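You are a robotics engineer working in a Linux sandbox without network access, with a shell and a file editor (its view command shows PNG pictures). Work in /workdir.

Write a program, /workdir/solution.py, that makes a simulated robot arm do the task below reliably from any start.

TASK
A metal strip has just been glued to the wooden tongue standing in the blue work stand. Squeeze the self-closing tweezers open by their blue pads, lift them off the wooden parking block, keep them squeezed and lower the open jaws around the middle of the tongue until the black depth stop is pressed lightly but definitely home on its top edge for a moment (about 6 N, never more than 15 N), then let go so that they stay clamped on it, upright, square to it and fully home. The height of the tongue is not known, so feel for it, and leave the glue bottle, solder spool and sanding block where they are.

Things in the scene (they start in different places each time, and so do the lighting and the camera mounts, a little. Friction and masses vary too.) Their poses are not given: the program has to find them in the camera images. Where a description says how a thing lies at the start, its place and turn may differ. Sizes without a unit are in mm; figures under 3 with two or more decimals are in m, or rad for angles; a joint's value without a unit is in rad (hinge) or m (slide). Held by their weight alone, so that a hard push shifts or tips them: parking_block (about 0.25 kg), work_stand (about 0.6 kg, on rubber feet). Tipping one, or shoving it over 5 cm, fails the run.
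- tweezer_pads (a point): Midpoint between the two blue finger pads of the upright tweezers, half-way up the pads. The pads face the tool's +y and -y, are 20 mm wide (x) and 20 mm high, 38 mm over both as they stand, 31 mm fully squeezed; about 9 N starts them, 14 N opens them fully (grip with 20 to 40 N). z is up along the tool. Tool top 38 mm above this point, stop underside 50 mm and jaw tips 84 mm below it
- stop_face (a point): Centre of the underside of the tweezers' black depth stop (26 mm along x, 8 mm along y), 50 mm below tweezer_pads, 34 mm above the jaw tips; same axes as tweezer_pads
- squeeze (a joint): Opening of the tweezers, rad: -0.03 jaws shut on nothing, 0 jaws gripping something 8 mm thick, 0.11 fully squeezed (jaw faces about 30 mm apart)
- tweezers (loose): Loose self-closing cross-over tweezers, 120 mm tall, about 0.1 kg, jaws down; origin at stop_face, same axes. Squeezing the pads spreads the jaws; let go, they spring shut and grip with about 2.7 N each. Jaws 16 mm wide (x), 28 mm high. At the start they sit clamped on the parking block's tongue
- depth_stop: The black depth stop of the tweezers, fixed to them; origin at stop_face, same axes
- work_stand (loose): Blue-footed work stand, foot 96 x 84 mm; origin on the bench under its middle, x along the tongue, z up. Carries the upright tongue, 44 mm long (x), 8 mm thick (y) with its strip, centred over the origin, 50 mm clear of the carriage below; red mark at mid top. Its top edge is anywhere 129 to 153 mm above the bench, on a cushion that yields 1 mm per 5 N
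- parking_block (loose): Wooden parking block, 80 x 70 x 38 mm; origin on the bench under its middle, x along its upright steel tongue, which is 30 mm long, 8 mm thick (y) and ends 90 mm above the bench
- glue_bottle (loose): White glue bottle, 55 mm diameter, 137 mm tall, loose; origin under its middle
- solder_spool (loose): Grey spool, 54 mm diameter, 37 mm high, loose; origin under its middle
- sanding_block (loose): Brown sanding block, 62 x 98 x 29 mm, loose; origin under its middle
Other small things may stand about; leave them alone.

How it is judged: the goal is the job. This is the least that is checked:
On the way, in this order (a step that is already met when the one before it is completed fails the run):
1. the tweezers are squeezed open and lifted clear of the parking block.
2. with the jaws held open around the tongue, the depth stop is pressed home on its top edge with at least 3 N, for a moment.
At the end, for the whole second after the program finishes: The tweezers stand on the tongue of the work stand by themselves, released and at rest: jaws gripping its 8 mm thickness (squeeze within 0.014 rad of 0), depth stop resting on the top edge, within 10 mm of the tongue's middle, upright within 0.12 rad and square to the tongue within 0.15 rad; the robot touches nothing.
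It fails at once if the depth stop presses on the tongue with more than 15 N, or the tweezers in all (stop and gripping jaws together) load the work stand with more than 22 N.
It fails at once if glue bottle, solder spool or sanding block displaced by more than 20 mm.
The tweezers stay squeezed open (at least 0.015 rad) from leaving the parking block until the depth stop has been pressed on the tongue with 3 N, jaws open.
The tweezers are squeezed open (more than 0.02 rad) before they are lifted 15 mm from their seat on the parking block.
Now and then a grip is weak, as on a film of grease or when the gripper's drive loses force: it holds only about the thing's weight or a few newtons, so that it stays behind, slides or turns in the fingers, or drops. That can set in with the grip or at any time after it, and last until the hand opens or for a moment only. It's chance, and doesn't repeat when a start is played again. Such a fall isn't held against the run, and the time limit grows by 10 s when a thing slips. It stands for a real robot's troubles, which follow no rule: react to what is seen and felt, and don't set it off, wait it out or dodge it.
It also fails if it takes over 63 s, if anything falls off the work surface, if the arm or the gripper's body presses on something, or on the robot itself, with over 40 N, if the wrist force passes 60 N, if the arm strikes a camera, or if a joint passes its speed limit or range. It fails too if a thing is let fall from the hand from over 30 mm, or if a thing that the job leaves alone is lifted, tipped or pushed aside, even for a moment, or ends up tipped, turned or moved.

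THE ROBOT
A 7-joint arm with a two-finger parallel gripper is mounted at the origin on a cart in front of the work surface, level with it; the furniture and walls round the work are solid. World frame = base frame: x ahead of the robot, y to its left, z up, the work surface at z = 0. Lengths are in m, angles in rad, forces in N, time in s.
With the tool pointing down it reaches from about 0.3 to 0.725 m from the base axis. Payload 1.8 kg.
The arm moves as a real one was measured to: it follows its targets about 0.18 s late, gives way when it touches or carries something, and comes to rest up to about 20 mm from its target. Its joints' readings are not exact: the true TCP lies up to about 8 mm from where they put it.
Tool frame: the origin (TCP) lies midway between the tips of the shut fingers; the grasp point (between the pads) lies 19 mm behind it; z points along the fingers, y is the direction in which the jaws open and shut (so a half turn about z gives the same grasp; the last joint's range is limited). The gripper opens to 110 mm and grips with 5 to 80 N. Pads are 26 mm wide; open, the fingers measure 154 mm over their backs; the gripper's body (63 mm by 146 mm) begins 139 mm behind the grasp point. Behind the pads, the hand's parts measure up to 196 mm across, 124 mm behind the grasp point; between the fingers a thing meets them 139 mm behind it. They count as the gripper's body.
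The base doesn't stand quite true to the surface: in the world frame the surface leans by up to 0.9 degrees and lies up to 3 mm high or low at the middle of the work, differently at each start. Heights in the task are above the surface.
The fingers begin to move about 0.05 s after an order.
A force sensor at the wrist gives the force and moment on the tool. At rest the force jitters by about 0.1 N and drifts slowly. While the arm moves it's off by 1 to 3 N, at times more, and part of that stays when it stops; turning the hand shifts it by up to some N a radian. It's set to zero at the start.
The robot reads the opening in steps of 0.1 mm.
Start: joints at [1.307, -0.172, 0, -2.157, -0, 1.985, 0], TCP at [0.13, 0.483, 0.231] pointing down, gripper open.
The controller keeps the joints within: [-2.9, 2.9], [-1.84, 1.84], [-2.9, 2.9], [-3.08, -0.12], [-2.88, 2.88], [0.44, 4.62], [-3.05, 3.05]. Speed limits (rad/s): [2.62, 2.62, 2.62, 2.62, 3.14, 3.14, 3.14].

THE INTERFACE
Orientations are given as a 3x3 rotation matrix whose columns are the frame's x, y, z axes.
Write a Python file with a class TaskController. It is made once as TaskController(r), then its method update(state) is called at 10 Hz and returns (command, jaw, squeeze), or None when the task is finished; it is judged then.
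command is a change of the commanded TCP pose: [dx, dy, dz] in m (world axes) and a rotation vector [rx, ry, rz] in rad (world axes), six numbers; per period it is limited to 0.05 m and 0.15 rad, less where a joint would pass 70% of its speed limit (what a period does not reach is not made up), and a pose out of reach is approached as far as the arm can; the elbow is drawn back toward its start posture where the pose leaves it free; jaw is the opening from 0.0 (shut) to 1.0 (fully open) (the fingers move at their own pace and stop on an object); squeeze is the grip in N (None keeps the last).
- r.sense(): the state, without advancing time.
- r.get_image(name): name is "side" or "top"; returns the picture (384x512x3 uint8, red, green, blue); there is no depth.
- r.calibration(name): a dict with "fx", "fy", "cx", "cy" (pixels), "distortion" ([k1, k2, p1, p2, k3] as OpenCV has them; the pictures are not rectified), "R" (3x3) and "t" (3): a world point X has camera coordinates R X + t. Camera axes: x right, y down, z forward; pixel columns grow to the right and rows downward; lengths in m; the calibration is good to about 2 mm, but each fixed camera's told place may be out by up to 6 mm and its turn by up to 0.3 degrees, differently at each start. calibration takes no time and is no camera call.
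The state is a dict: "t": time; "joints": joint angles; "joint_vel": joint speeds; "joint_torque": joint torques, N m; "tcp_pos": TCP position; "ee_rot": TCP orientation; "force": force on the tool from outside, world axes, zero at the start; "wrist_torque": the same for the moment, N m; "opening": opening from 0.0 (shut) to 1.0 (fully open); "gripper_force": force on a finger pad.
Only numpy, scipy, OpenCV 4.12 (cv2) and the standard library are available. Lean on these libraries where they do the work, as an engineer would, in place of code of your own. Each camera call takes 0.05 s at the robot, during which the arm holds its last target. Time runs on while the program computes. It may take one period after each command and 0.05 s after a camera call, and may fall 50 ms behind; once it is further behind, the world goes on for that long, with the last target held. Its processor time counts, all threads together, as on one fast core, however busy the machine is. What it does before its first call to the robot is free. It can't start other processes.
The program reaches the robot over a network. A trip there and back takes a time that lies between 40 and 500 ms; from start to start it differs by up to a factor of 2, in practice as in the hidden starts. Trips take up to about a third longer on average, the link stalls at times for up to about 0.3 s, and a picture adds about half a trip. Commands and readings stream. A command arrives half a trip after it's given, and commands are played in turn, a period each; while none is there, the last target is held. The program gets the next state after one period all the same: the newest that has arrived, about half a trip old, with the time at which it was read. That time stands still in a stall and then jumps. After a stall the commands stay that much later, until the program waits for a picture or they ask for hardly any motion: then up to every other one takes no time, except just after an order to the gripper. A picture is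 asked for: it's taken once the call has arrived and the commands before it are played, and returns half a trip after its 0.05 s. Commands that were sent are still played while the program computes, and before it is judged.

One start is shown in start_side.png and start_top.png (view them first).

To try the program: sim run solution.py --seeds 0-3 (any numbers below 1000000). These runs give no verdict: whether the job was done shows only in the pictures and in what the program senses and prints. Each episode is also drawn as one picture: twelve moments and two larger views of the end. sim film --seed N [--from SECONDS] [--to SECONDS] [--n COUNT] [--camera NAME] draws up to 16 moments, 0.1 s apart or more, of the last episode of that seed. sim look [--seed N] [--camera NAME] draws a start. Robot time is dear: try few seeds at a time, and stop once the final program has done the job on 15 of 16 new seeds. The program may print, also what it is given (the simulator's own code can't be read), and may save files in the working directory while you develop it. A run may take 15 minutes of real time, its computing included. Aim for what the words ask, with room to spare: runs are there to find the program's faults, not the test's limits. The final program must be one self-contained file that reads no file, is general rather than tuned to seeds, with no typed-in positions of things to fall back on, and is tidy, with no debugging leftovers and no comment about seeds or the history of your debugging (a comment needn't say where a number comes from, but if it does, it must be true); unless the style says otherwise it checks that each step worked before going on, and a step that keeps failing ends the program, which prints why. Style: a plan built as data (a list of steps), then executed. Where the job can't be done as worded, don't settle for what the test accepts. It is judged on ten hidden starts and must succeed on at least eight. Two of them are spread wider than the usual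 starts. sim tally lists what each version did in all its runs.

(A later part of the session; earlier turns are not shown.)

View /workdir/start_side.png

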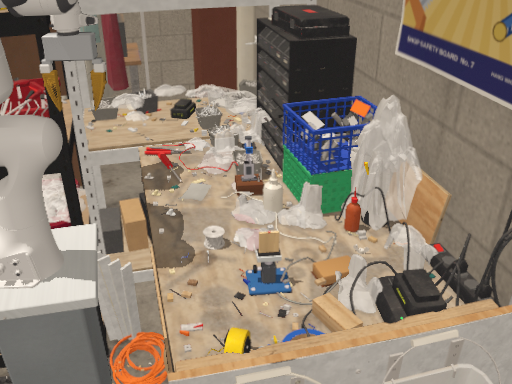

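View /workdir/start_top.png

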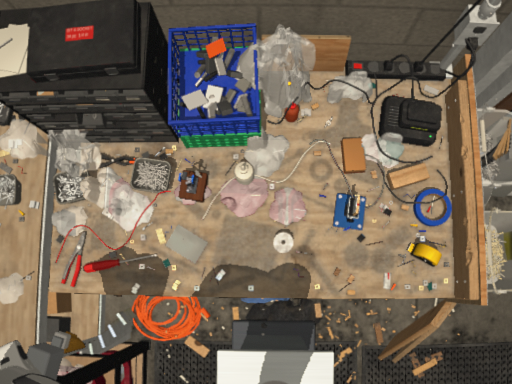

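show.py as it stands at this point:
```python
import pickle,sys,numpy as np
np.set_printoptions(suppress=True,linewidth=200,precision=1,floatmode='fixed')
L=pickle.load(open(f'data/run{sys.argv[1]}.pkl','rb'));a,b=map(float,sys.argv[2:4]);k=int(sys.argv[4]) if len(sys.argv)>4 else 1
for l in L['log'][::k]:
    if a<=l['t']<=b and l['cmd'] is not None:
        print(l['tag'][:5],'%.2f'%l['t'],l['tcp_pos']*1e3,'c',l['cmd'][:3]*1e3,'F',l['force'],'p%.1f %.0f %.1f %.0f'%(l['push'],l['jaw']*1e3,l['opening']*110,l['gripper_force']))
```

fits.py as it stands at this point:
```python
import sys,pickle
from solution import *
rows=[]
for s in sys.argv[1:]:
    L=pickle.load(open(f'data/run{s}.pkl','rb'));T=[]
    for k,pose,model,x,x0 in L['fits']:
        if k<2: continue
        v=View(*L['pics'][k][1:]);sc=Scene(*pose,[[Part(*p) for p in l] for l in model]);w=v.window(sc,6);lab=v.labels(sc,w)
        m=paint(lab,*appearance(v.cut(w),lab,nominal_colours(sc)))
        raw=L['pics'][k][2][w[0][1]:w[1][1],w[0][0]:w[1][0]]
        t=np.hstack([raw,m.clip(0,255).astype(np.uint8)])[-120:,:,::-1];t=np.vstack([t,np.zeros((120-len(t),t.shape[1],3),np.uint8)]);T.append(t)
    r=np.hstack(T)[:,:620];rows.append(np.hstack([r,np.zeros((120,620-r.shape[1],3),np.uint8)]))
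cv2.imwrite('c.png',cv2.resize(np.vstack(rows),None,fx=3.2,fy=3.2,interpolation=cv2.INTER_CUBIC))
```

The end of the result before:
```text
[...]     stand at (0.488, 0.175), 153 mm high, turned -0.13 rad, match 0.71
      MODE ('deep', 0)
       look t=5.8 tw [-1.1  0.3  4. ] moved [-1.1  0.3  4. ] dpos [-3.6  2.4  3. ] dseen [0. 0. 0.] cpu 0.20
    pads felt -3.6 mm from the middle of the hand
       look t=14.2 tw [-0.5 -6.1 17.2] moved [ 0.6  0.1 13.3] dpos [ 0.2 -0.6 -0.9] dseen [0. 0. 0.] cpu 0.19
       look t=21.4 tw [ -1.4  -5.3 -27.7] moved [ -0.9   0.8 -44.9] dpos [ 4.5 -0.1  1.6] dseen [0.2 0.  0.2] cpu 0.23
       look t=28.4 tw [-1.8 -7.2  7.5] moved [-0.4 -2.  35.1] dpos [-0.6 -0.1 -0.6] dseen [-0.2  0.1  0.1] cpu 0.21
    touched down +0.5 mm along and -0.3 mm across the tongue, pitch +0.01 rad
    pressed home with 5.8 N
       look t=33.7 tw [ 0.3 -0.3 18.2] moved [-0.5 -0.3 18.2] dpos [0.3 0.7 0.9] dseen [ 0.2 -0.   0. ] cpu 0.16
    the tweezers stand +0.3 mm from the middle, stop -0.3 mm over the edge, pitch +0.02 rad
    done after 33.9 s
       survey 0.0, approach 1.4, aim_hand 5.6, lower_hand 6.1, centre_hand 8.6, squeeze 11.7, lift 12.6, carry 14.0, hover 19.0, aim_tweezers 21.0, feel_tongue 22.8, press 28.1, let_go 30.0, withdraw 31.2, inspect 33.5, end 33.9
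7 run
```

```bash
cd /workdir; python3 show.py 0 26.5 41 | tr -s ' '; python3 fits.py 0 1 2; python3 show.py 6 12 13 | tr -s ' '
```

View /workdir/c.png

```text
feel_ 26.60 [519.6 122.9 170.8] c [-0.0 0.0 -0.6] F [ 2.2 -4.7 -0.9] p0.0 0 28.9 30
feel_ 26.70 [519.5 122.9 169.5] c [ 0.0 0.0 -0.6] F [ 2.3 -4.5 -1.3] p-0.3 0 28.9 30
feel_ 26.79 [519.5 122.9 168.2] c [ 0.0 0.0 -0.6] F [ 2.2 -4.7 -1.3] p-0.4 0 28.9 30
feel_ 26.90 [519.5 122.9 167.1] c [ 0.0 0.0 -0.6] F [ 2.2 -4.9 -1.2] p-0.3 0 28.9 30
feel_ 26.92 [519.5 122.9 167.0] c [ 0.0 -0.0 -0.6] F [ 2.4 -4.7 -1.3] p-0.3 0 28.9 30
feel_ 26.92 [519.5 122.9 167.0] c [ 0.0 -0.0 -0.0] F [ 2.4 -4.7 -1.3] p-0.1 0 28.9 30
feel_ 27.20 [519.5 122.9 165.1] c [ 0.0 0.0 -0.6] F [ 2.3 -4.8 -1.0] p0.2 0 28.9 30
feel_ 27.30 [519.5 122.9 164.6] c [-0.0 -0.0 -0.6] F [ 2.7 -4.7 -1.4] p-0.2 0 28.9 30
feel_ 27.40 [519.5 122.9 164.1] c [-0.0 0.0 -0.6] F [ 2.7 -4.7 -1.1] p0.1 0 28.9 30
feel_ 27.50 [519.6 122.9 163.6] c [-0.0 -0.0 -0.6] F [ 2.6 -4.4 -1.0] p0.3 0 28.9 30
feel_ 27.60 [519.5 122.9 163.1] c [ 0.0 0.0 -0.6] F [ 2.5 -4.6 -1.0] p0.2 0 28.9 30
feel_ 27.70 [519.5 122.9 162.8] c [ 0.0 0.0 -0.6] F [ 2.5 -4.7 -1.1] p0.1 0 28.9 30
feel_ 27.78 [519.6 122.9 162.5] c [-0.0 0.0 -0.6] F [ 2.4 -4.4 -1.0] p0.3 0 28.9 30
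feel_ 27.90 [519.6 122.9 161.8] c [ 0.0 -0.0 -0.6] F [ 2.4 -4.8 -1.1] p0.1 0 28.9 30
feel_ 27.97 [519.5 122.9 161.4] c [ 0.0 0.0 -0.6] F [ 2.2 -4.8 -1.2] p-0.1 0 28.9 30
feel_ 28.08 [519.6 122.9 160.7] c [-0.0 0.0 -0.6] F [ 2.7 -4.7 -1.1] p0.0 0 28.9 30
feel_ 28.19 [519.6 122.9 160.0] c [-0.0 0.0 -0.6] F [ 2.2 -4.7 -0.9] p0.1 0 28.9 30
feel_ 28.30 [519.6 122.9 159.3] c [ 0.0 0.0 -0.6] F [ 2.4 -4.4 -1.0] p0.0 0 28.9 30
feel_ 28.38 [519.6 122.9 158.8] c [-0.0 -0.0 -0.6] F [ 2.6 -4.7 -1.0] p0.1 0 28.9 30
feel_ 28.42 [519.5 122.9 158.6] c [ 0.0 0.0 -0.6] F [ 2.2 -4.5 -0.8] p0.3 0 28.9 30
feel_ 28.42 [519.5 122.9 158.6] c [ 0.0 0.0 -0.0] F [ 2.2 -4.5 -0.8] p0.3 0 28.9 30
feel_ 28.70 [519.6 122.9 156.9] c [-0.0 -0.0 -0.6] F [ 2.7 -4.6 -1.0] p0.1 0 28.9 30
feel_ 28.77 [519.6 122.9 156.4] c [ 0.0 -0.0 -0.6] F [ 2.4 -4.4 -1.1] p-0.1 0 28.9 30
feel_ 28.90 [519.5 122.9 155.8] c [ 0.0 0.0 -0.6] F [ 2.4 -4.7 -1.0] p0.0 0 28.9 30
feel_ 29.00 [519.6 122.9 155.3] c [-0.0 0.0 -0.6] F [ 2.8 -4.6 -0.9] p0.1 0 28.9 30
feel_ 29.10 [519.6 122.9 154.8] c [-0.0 0.0 -0.6] F [ 2.5 -4.6 -0.9] p0.0 0 28.9 30
feel_ 29.20 [519.6 122.9 154.3] c [-0.0 -0.0 -0.6] F [ 2.5 -4.9 -1.0] p0.0 0 28.9 30
feel_ 29.30 [519.6 122.9 153.6] c [-0.0 0.0 -0.6] F [ 2.5 -4.7 -1.2] p-0.2 0 28.9 30
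feel_ 29.40 [519.6 122.9 153.0] c [ 0.0 -0.0 -0.6] F [ 2.4 -4.8 -1.0] p-0.0 0 28.9 30
feel_ 29.50 [519.6 122.9 152.4] c [ 0.0 -0.0 -0.6] F [ 2.4 -4.3 -1.0] p-0.0 0 28.9 30
feel_ 29.60 [519.6 122.9 151.8] c [-0.0 0.0 -0.6] F [ 2.3 -4.6 -1.3] p-0.3 0 28.9 30
feel_ 29.68 [519.6 122.9 151.3] c [-0.0 -0.0 -0.6] F [ 2.5 -4.6 -1.3] p-0.4 0 28.9 30
feel_ 29.80 [519.6 122.9 150.6] c [ 0.0 -0.0 -0.6] F [ 2.4 -4.5 -1.1] p-0.1 0 28.9 30
feel_ 29.90 [519.6 122.9 150.0] c [-0.0 0.0 -0.6] F [ 2.5 -4.4 -1.3] p-0.3 0 28.9 30
feel_ 30.00 [519.6 122.9 149.4] c [ 0.0 0.0 -0.6] F [ 2.5 -4.5 -1.3] p-0.3 0 28.9 30
feel_ 30.09 [519.6 122.9 148.8] c [-0.0 -0.0 -0.6] F [ 2.6 -4.8 -1.1] p-0.1 0 28.9 30
feel_ 30.15 [519.5 122.9 148.5] c [ 0.0 -0.0 -0.6] F [ 2.3 -4.7 -0.9] p0.2 0 28.9 30
feel_ 30.15 [519.5 122.9 148.5] c [ 0.0 -0.0 -0.0] F [ 2.3 -4.7 -0.9] p0.3 0 28.9 30
feel_ 30.40 [519.6 122.9 147.0] c [-0.0 0.0 -0.6] F [ 2.7 -4.6 -1.1] p0.2 0 28.9 30
feel_ 30.49 [519.6 122.9 146.4] c [ 0.0 -0.0 -0.6] F [ 2.7 -4.5 -0.9] p0.4 0 28.9 30
feel_ 30.60 [519.6 122.9 145.8] c [-0.0 -0.0 -0.6] F [ 2.7 -4.8 -0.9] p0.4 0 28.9 30
feel_ 30.69 [519.6 122.9 145.3] c [-0.0 0.0 -0.6] F [ 2.4 -4.7 -0.2] p0.9 0 28.9 30
feel_ 30.80 [519.8 123.0 145.2] c [-0.1 -0.0 -0.6] F [ 2.3 -4.6 -0.2] p0.9 0 28.9 30
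feel_ 30.90 [519.8 122.9 145.2] c [-0.0 -0.0 -0.5] F [ 2.3 -4.7 0.3] p1.3 0 28.9 30
feel_ 30.99 [519.9 122.9 145.1] c [-0.0 -0.0 -0.3] F [ 2.3 -4.7 0.7] p1.8 0 28.9 30
feel_ 31.08 [519.9 122.9 145.1] c [-0.0 -0.0 -0.3] F [ 2.2 -4.7 0.9] p1.9 0 28.9 30
feel_ 31.19 [520.0 123.0 145.1] c [-0.0 -0.0 -0.3] F [ 2.2 -4.7 1.2] p2.2 0 28.9 30
feel_ 31.30 [520.1 123.0 145.1] c [-0.0 -0.0 -0.2] F [ 2.1 -4.6 1.6] p2.7 0 28.9 30
feel_ 31.39 [520.1 123.0 145.0] c [-0.0 -0.0 -0.2] F [ 2.0 -4.7 1.8] p2.8 0 28.9 30
feel_ 31.48 [520.1 123.0 145.0] c [-0.0 -0.0 -0.2] F [ 2.1 -4.6 1.9] p3.0 0 28.9 30
feel_ 31.60 [520.2 123.0 145.0] c [-0.0 -0.0 -0.2] F [ 2.1 -4.8 1.9] p3.0 0 28.9 30
feel_ 31.69 [520.2 123.0 145.0] c [-0.0 -0.0 -0.2] F [ 2.0 -4.6 2.0] p3.1 0 28.9 30
feel_ 31.80 [520.3 123.0 144.9] c [-0.0 -0.0 -0.1] F [ 2.0 -4.9 2.4] p3.4 0 28.9 30
back_ 31.82 [520.3 123.0 144.9] c [0.0 0.0 2.0] F [ 2.1 -4.7 2.3] p3.7 0 28.9 30
back_ 32.49 [520.3 123.0 144.9] c [0.0 0.0 2.0] F [ 2.0 -4.7 2.5] p3.6 0 28.9 30
back_ 32.59 [520.4 123.0 144.9] c [0.0 0.0 2.0] F [ 1.9 -4.9 2.6] p3.7 0 28.9 30
back_ 32.68 [520.3 123.0 145.0] c [0.0 0.0 2.0] F [ 1.9 -4.9 2.7] p3.8 0 28.9 30
back_ 32.80 [520.3 123.0 144.9] c [0.0 0.0 2.0] F [ 2.0 -4.8 2.5] p3.5 0 28.9 30
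back_ 32.90 [520.3 123.0 144.9] c [0.0 0.0 2.0] F [ 1.9 -4.6 2.7] p3.7 0 28.9 30
back_ 32.99 [520.3 123.0 144.9] c [0.0 0.0 2.0] F [ 2.0 -4.9 2.4] p3.4 0 28.9 30
back_ 33.09 [520.3 123.0 145.0] c [0.0 0.0 2.0] F [ 2.0 -4.8 1.6] p2.7 0 28.9 30
back_ 33.20 [520.4 122.9 145.1] c [0.0 0.0 2.0] F [ 1.9 -5.0 0.8] p1.8 0 28.9 30
back_ 33.30 [520.5 122.9 145.2] c [0.0 0.0 2.0] F [ 2.1 -4.8 -0.1] p0.9 0 28.9 30
back_ 33.38 [520.6 123.0 145.4] c [0.0 0.0 2.0] F [ 2.5 -4.5 -0.8] p0.3 0 28.9 30
back_ 33.50 [521.1 123.3 146.3] c [-0.2 -1.2 0.0] F [ 2.5 -4.3 -1.1] p-0.0 0 28.9 30
back_ 33.60 [521.9 123.3 147.5] c [-0.4 -2.8 0.0] F [ 2.4 -5.4 -1.4] p-0.3 0 28.9 30
back_ 33.70 [522.6 122.9 148.9] c [-0.4 -2.8 0.0] F [ 2.3 -5.1 -1.2] p-0.1 0 28.9 30
back_ 33.80 [523.2 122.5 150.2] c [-0.2 -1.2 0.0] F [ 2.5 -5.3 -1.0] p0.0 0 28.9 30
back_ 33.89 [523.7 121.9 151.2] c [0.0 0.0 0.0] F [ 2.5 -5.0 -0.6] p0.4 0 28.9 30
back_ 33.99 [524.2 120.8 152.0] c [0.0 0.0 0.0] F [ 2.6 -4.8 -1.0] p0.1 0 28.9 30
back_ 34.08 [524.8 119.2 152.4] c [0.0 0.0 0.0] F [ 2.7 -4.7 -0.7] p0.3 0 28.9 30
back_ 34.20 [525.0 118.6 152.6] c [0.0 0.0 0.0] F [ 2.7 -3.1 -1.4] p-0.4 0 28.9 30
back_ 34.29 [524.9 118.7 152.6] c [0.0 0.0 0.0] F [ 2.5 -3.4 -1.4] p-0.4 0 28.9 30
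back_ 34.39 [525.0 118.7 152.6] c [0.0 0.0 0.0] F [ 2.5 -3.5 -1.4] p-0.4 0 28.9 30
back_ 34.39 [525.0 118.7 152.6] c [0.0 0.0 0.0] F [ 2.5 -3.5 -1.4] p-0.4 0 28.9 30
feel_ 34.59 [524.9 118.7 152.6] c [-0.0 -0.0 -0.6] F [ 2.5 -3.5 -1.4] p0.0 0 28.9 30
feel_ 34.70 [524.9 118.7 152.6] c [-0.0 -0.0 -0.6] F [ 2.6 -3.4 -1.4] p0.1 0 28.9 30
feel_ 34.80 [524.9 118.7 152.5] c [-0.0 -0.0 -0.6] F [ 2.5 -3.4 -1.4] p-0.0 0 28.9 30
feel_ 34.89 [524.9 118.7 152.6] c [-0.0 -0.0 -0.6] F [ 2.6 -3.4 -1.4] p0.0 0 28.9 30
feel_ 35.00 [524.9 118.7 152.5] c [-0.0 -0.0 -0.6] F [ 2.6 -3.5 -1.4] p-0.0 0 28.9 30
feel_ 35.08 [525.0 118.7 152.6] c [-0.0 -0.0 -0.6] F [ 2.6 -3.6 -1.3] p0.1 0 28.9 30
feel_ 35.19 [524.9 118.7 152.6] c [-0.0 -0.0 -0.6] F [ 2.7 -3.5 -1.4] p-0.0 0 28.9 30
feel_ 35.27 [524.9 118.7 152.6] c [-0.0 -0.0 -0.6] F [ 2.6 -3.5 -1.3] p0.1 0 28.9 30
feel_ 35.40 [524.9 118.7 152.6] c [-0.0 -0.0 -0.6] F [ 2.6 -3.6 -1.4] p-0.0 0 28.9 30
feel_ 35.50 [524.9 118.8 152.6] c [-0.0 -0.0 -0.6] F [ 2.6 -3.5 -1.2] p0.1 0 28.9 30
feel_ 35.60 [524.9 118.8 152.6] c [-0.0 -0.0 -0.6] F [ 2.5 -3.5 -1.2] p0.1 0 28.9 30
feel_ 35.69 [524.9 118.7 152.6] c [-0.0 -0.0 -0.6] F [ 2.6 -3.6 -1.3] p0.1 0 28.9 30
feel_ 35.79 [524.9 118.7 152.6] c [-0.0 -0.0 -0.6] F [ 2.6 -3.3 -1.3] p0.1 0 28.9 30
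feel_ 35.88 [524.9 118.7 152.6] c [-0.0 -0.0 -0.6] F [ 2.5 -3.6 -1.4] p-0.0 0 28.9 30
feel_ 35.97 [524.9 118.8 152.6] c [-0.0 -0.0 -0.6] F [ 2.6 -3.5 -1.3] p-0.0 0 28.9 30
feel_ 36.10 [524.9 118.7 152.5] c [-0.0 -0.0 -0.6] F [ 2.7 -3.4 -1.0] p0.3 0 28.9 30
feel_ 36.18 [524.8 118.7 152.5] c [-0.0 -0.0 -0.6] F [ 2.8 -3.4 -1.0] p0.3 0 28.9 30
feel_ 36.28 [524.7 118.7 152.4] c [-0.0 -0.0 -0.6] F [ 2.8 -3.2 -0.8] p0.5 0 28.9 30
feel_ 36.40 [524.7 118.7 152.4] c [-0.0 -0.0 -0.6] F [ 3.1 -3.0 -0.8] p0.5 0 28.9 30
feel_ 36.47 [524.6 118.7 152.3] c [-0.0 -0.0 -0.6] F [ 3.1 -3.0 -0.6] p0.6 0 28.9 30
feel_ 36.60 [524.6 118.6 152.3] c [-0.0 -0.0 -0.6] F [ 3.2 -2.8 -0.4] p0.8 0 28.9 30
feel_ 36.70 [524.6 118.6 152.1] c [-0.0 -0.0 -0.6] F [ 3.1 -2.9 -0.1] p1.2 0 28.9 30
feel_ 36.77 [524.5 118.6 152.1] c [-0.0 -0.0 -0.6] F [ 3.1 -2.7 0.0] p1.1 0 28.9 30
feel_ 36.90 [524.5 118.6 152.0] c [-0.0 -0.0 -0.5] F [ 3.2 -2.8 0.4] p1.4 0 28.9 30
feel_ 37.00 [524.5 118.6 152.0] c [-0.0 -0.0 -0.4] F [ 3.3 -2.6 0.7] p1.7 0 28.9 30
feel_ 37.08 [524.5 118.6 151.9] c [-0.0 -0.0 -0.5] F [ 3.3 -2.8 0.5] p1.5 0 28.9 30
feel_ 37.19 [524.3 118.7 151.6] c [-0.0 -0.0 -0.5] F [ 3.7 -2.8 0.6] p1.6 0 28.9 30
feel_ 37.30 [524.3 118.6 151.3] c [-0.0 -0.0 -0.5] F [ 3.7 -2.9 0.6] p1.6 0 28.9 30
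feel_ 37.40 [524.2 118.6 151.1] c [-0.0 -0.0 -0.5] F [ 3.8 -2.8 0.7] p1.7 0 28.9 30
feel_ 37.50 [524.1 118.6 150.8] c [-0.0 -0.0 -0.5] F [ 4.0 -3.1 0.6] p1.7 0 28.9 30
feel_ 37.60 [524.1 118.6 150.4] c [-0.0 -0.0 -0.6] F [ 3.6 -2.7 0.4] p1.4 0 28.9 30
feel_ 37.70 [524.1 118.6 150.0] c [-0.0 -0.0 -0.5] F [ 3.6 -2.9 0.6] p1.6 0 28.9 30
feel_ 37.80 [524.1 118.6 149.6] c [-0.0 -0.0 -0.9] F [ 3.5 -2.6 0.6] p1.6 0 28.9 30
feel_ 37.89 [524.1 118.6 149.1] c [-0.0 -0.0 -0.9] F [ 3.7 -2.7 0.9] p1.9 0 28.9 30
feel_ 37.97 [524.1 118.7 148.7] c [-0.0 -0.0 -0.9] F [ 3.5 -2.7 0.5] p1.6 0 28.9 30
feel_ 38.10 [524.2 118.7 147.9] c [-0.0 -0.0 -0.9] F [ 3.6 -2.7 1.0] p2.1 0 28.9 30
feel_ 38.19 [524.2 118.7 147.3] c [-0.0 -0.0 -0.9] F [ 3.7 -2.8 0.8] p1.8 0 28.9 30
feel_ 38.28 [524.2 118.7 146.5] c [-0.0 -0.0 -0.9] F [ 3.7 -2.5 0.4] p1.4 0 28.9 30
feel_ 38.40 [524.2 118.7 145.4] c [-0.0 -0.0 -0.9] F [ 3.5 -2.8 1.3] p2.3 0 28.9 30
feel_ 38.49 [524.5 118.9 145.3] c [-0.0 -0.0 -0.9] F [ 3.3 -2.8 2.1] p3.1 0 28.9 30
feel_ 38.60 [524.4 118.9 145.2] c [0.0 0.0 0.9] F [ 3.2 -2.7 2.3] p3.4 0 28.9 30
back_ 38.69 [524.5 118.9 145.2] c [0.0 0.0 2.0] F [ 3.4 -2.9 2.6] p4.6 0 28.9 30
back_ 39.19 [524.7 118.9 145.1] c [0.0 0.0 2.0] F [ 3.2 -3.0 3.5] p4.5 0 28.9 30
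back_ 39.30 [524.7 118.9 145.1] c [0.0 0.0 2.0] F [ 3.1 -2.9 3.5] p4.5 0 28.9 30
back_ 39.38 [524.7 118.9 145.1] c [0.0 0.0 2.0] F [ 3.3 -3.1 3.5] p4.5 0 28.9 30
back_ 39.49 [524.7 118.9 145.1] c [0.0 0.0 2.0] F [ 3.2 -3.1 3.5] p4.5 0 28.9 30
back_ 39.60 [524.7 118.9 145.1] c [0.0 0.0 2.0] F [ 3.1 -2.9 3.5] p4.5 0 28.9 30
back_ 39.69 [524.7 118.9 145.1] c [0.0 0.0 2.0] F [ 3.2 -3.1 2.6] p3.7 0 28.9 30
back_ 39.80 [524.7 118.9 145.2] c [0.0 0.0 2.0] F [ 2.9 -3.1 1.8] p2.8 0 28.9 30
back_ 39.90 [524.7 119.0 145.3] c [0.0 0.0 2.0] F [ 3.2 -3.2 1.0] p2.0 0 28.9 30
back_ 40.00 [524.8 118.9 145.4] c [0.0 0.0 2.0] F [ 3.0 -3.3 0.4] p1.4 0 28.9 30
back_ 40.08 [524.8 119.0 145.5] c [0.0 0.0 2.0] F [ 2.8 -3.5 -0.5] p0.6 0 28.9 30
back_ 40.20 [524.8 119.0 145.6] c [0.0 0.0 2.0] F [ 2.9 -3.4 -1.2] p-0.2 0 28.9 30
back_ 40.28 [524.9 118.9 145.8] c [0.0 0.0 2.0] F [ 2.8 -3.6 -1.6] p-0.6 0 28.9 30
back_ 40.40 [525.1 119.0 146.5] c [0.0 0.0 2.0] F [ 2.6 -4.3 -1.3] p-0.3 0 28.9 30
back_ 40.49 [525.5 119.0 147.8] c [0.0 0.0 2.0] F [ 2.9 -4.6 -1.3] p-0.2 0 28.9 30
back_ 40.58 [525.6 118.8 149.6] c [-0.9 -0.4 0.0] F [ 2.7 -4.4 -1.5] p-0.4 0 28.9 30
back_ 40.70 [525.5 118.8 152.2] c [-2.2 -1.0 0.0] F [ 2.6 -4.9 -1.1] p-0.0 0 28.9 30
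back_ 40.79 [525.4 118.7 154.4] c [-2.2 -1.0 0.0] F [ 2.5 -4.5 -1.2] p-0.2 0 28.9 30
back_ 40.90 [525.3 118.6 156.5] c [-0.9 -0.4 0.0] F [ 2.7 -4.3 -0.9] p0.2 0 28.9 30
back_ 41.00 [524.8 118.6 157.4] c [0.0 0.0 0.0] F [ 3.0 -3.7 -1.7] p-0.6 0 28.9 30
squee 12.06 [ 497.7 -190.7 101.6] c [0.0 0.0 0.0] F [ 0.9 -2.5 0.3] p0.3 33 43.5 0
squee 12.14 [ 497.8 -191.0 101.6] c [0.0 0.0 0.0] F [ 0.8 -3.2 0.4] p0.4 30 41.0 0
squee 12.22 [ 497.6 -191.8 101.7] c [0.0 0.0 0.0] F [ 0.7 -3.6 0.6] p0.6 27 38.7 1
squee 12.22 [ 497.6 -191.8 101.7] c [0.0 0.0 0.0] F [ 0.7 -3.6 0.6] p0.6 24 38.7 1
squee 12.46 [ 497.4 -191.8 101.4] c [0.0 0.0 0.0] F [ 1.1 -2.5 -0.7] p-0.7 0 31.7 15
lift 12.56 [ 497.6 -190.8 101.3] c [0.0 0.0 0.7] F [ 1.2 -2.5 -0.7] p-0.7 0 28.9 26
lift 12.66 [ 497.8 -190.2 101.2] c [0.0 0.0 2.1] F [ 1.2 -2.6 -0.7] p-0.7 0 28.7 30
lift 12.74 [ 497.8 -190.2 101.2] c [0.0 0.0 3.2] F [ 1.1 -2.7 -0.8] p-0.8 0 28.7 30
lift 12.86 [ 497.7 -190.3 101.2] c [0.0 0.0 3.9] F [ 1.2 -2.6 -0.9] p-0.9 0 28.7 30
lift 12.95 [ 497.7 -190.5 101.2] c [0.0 0.0 4.1] F [ 1.1 -2.5 -0.8] p-0.8 0 28.7 30
```

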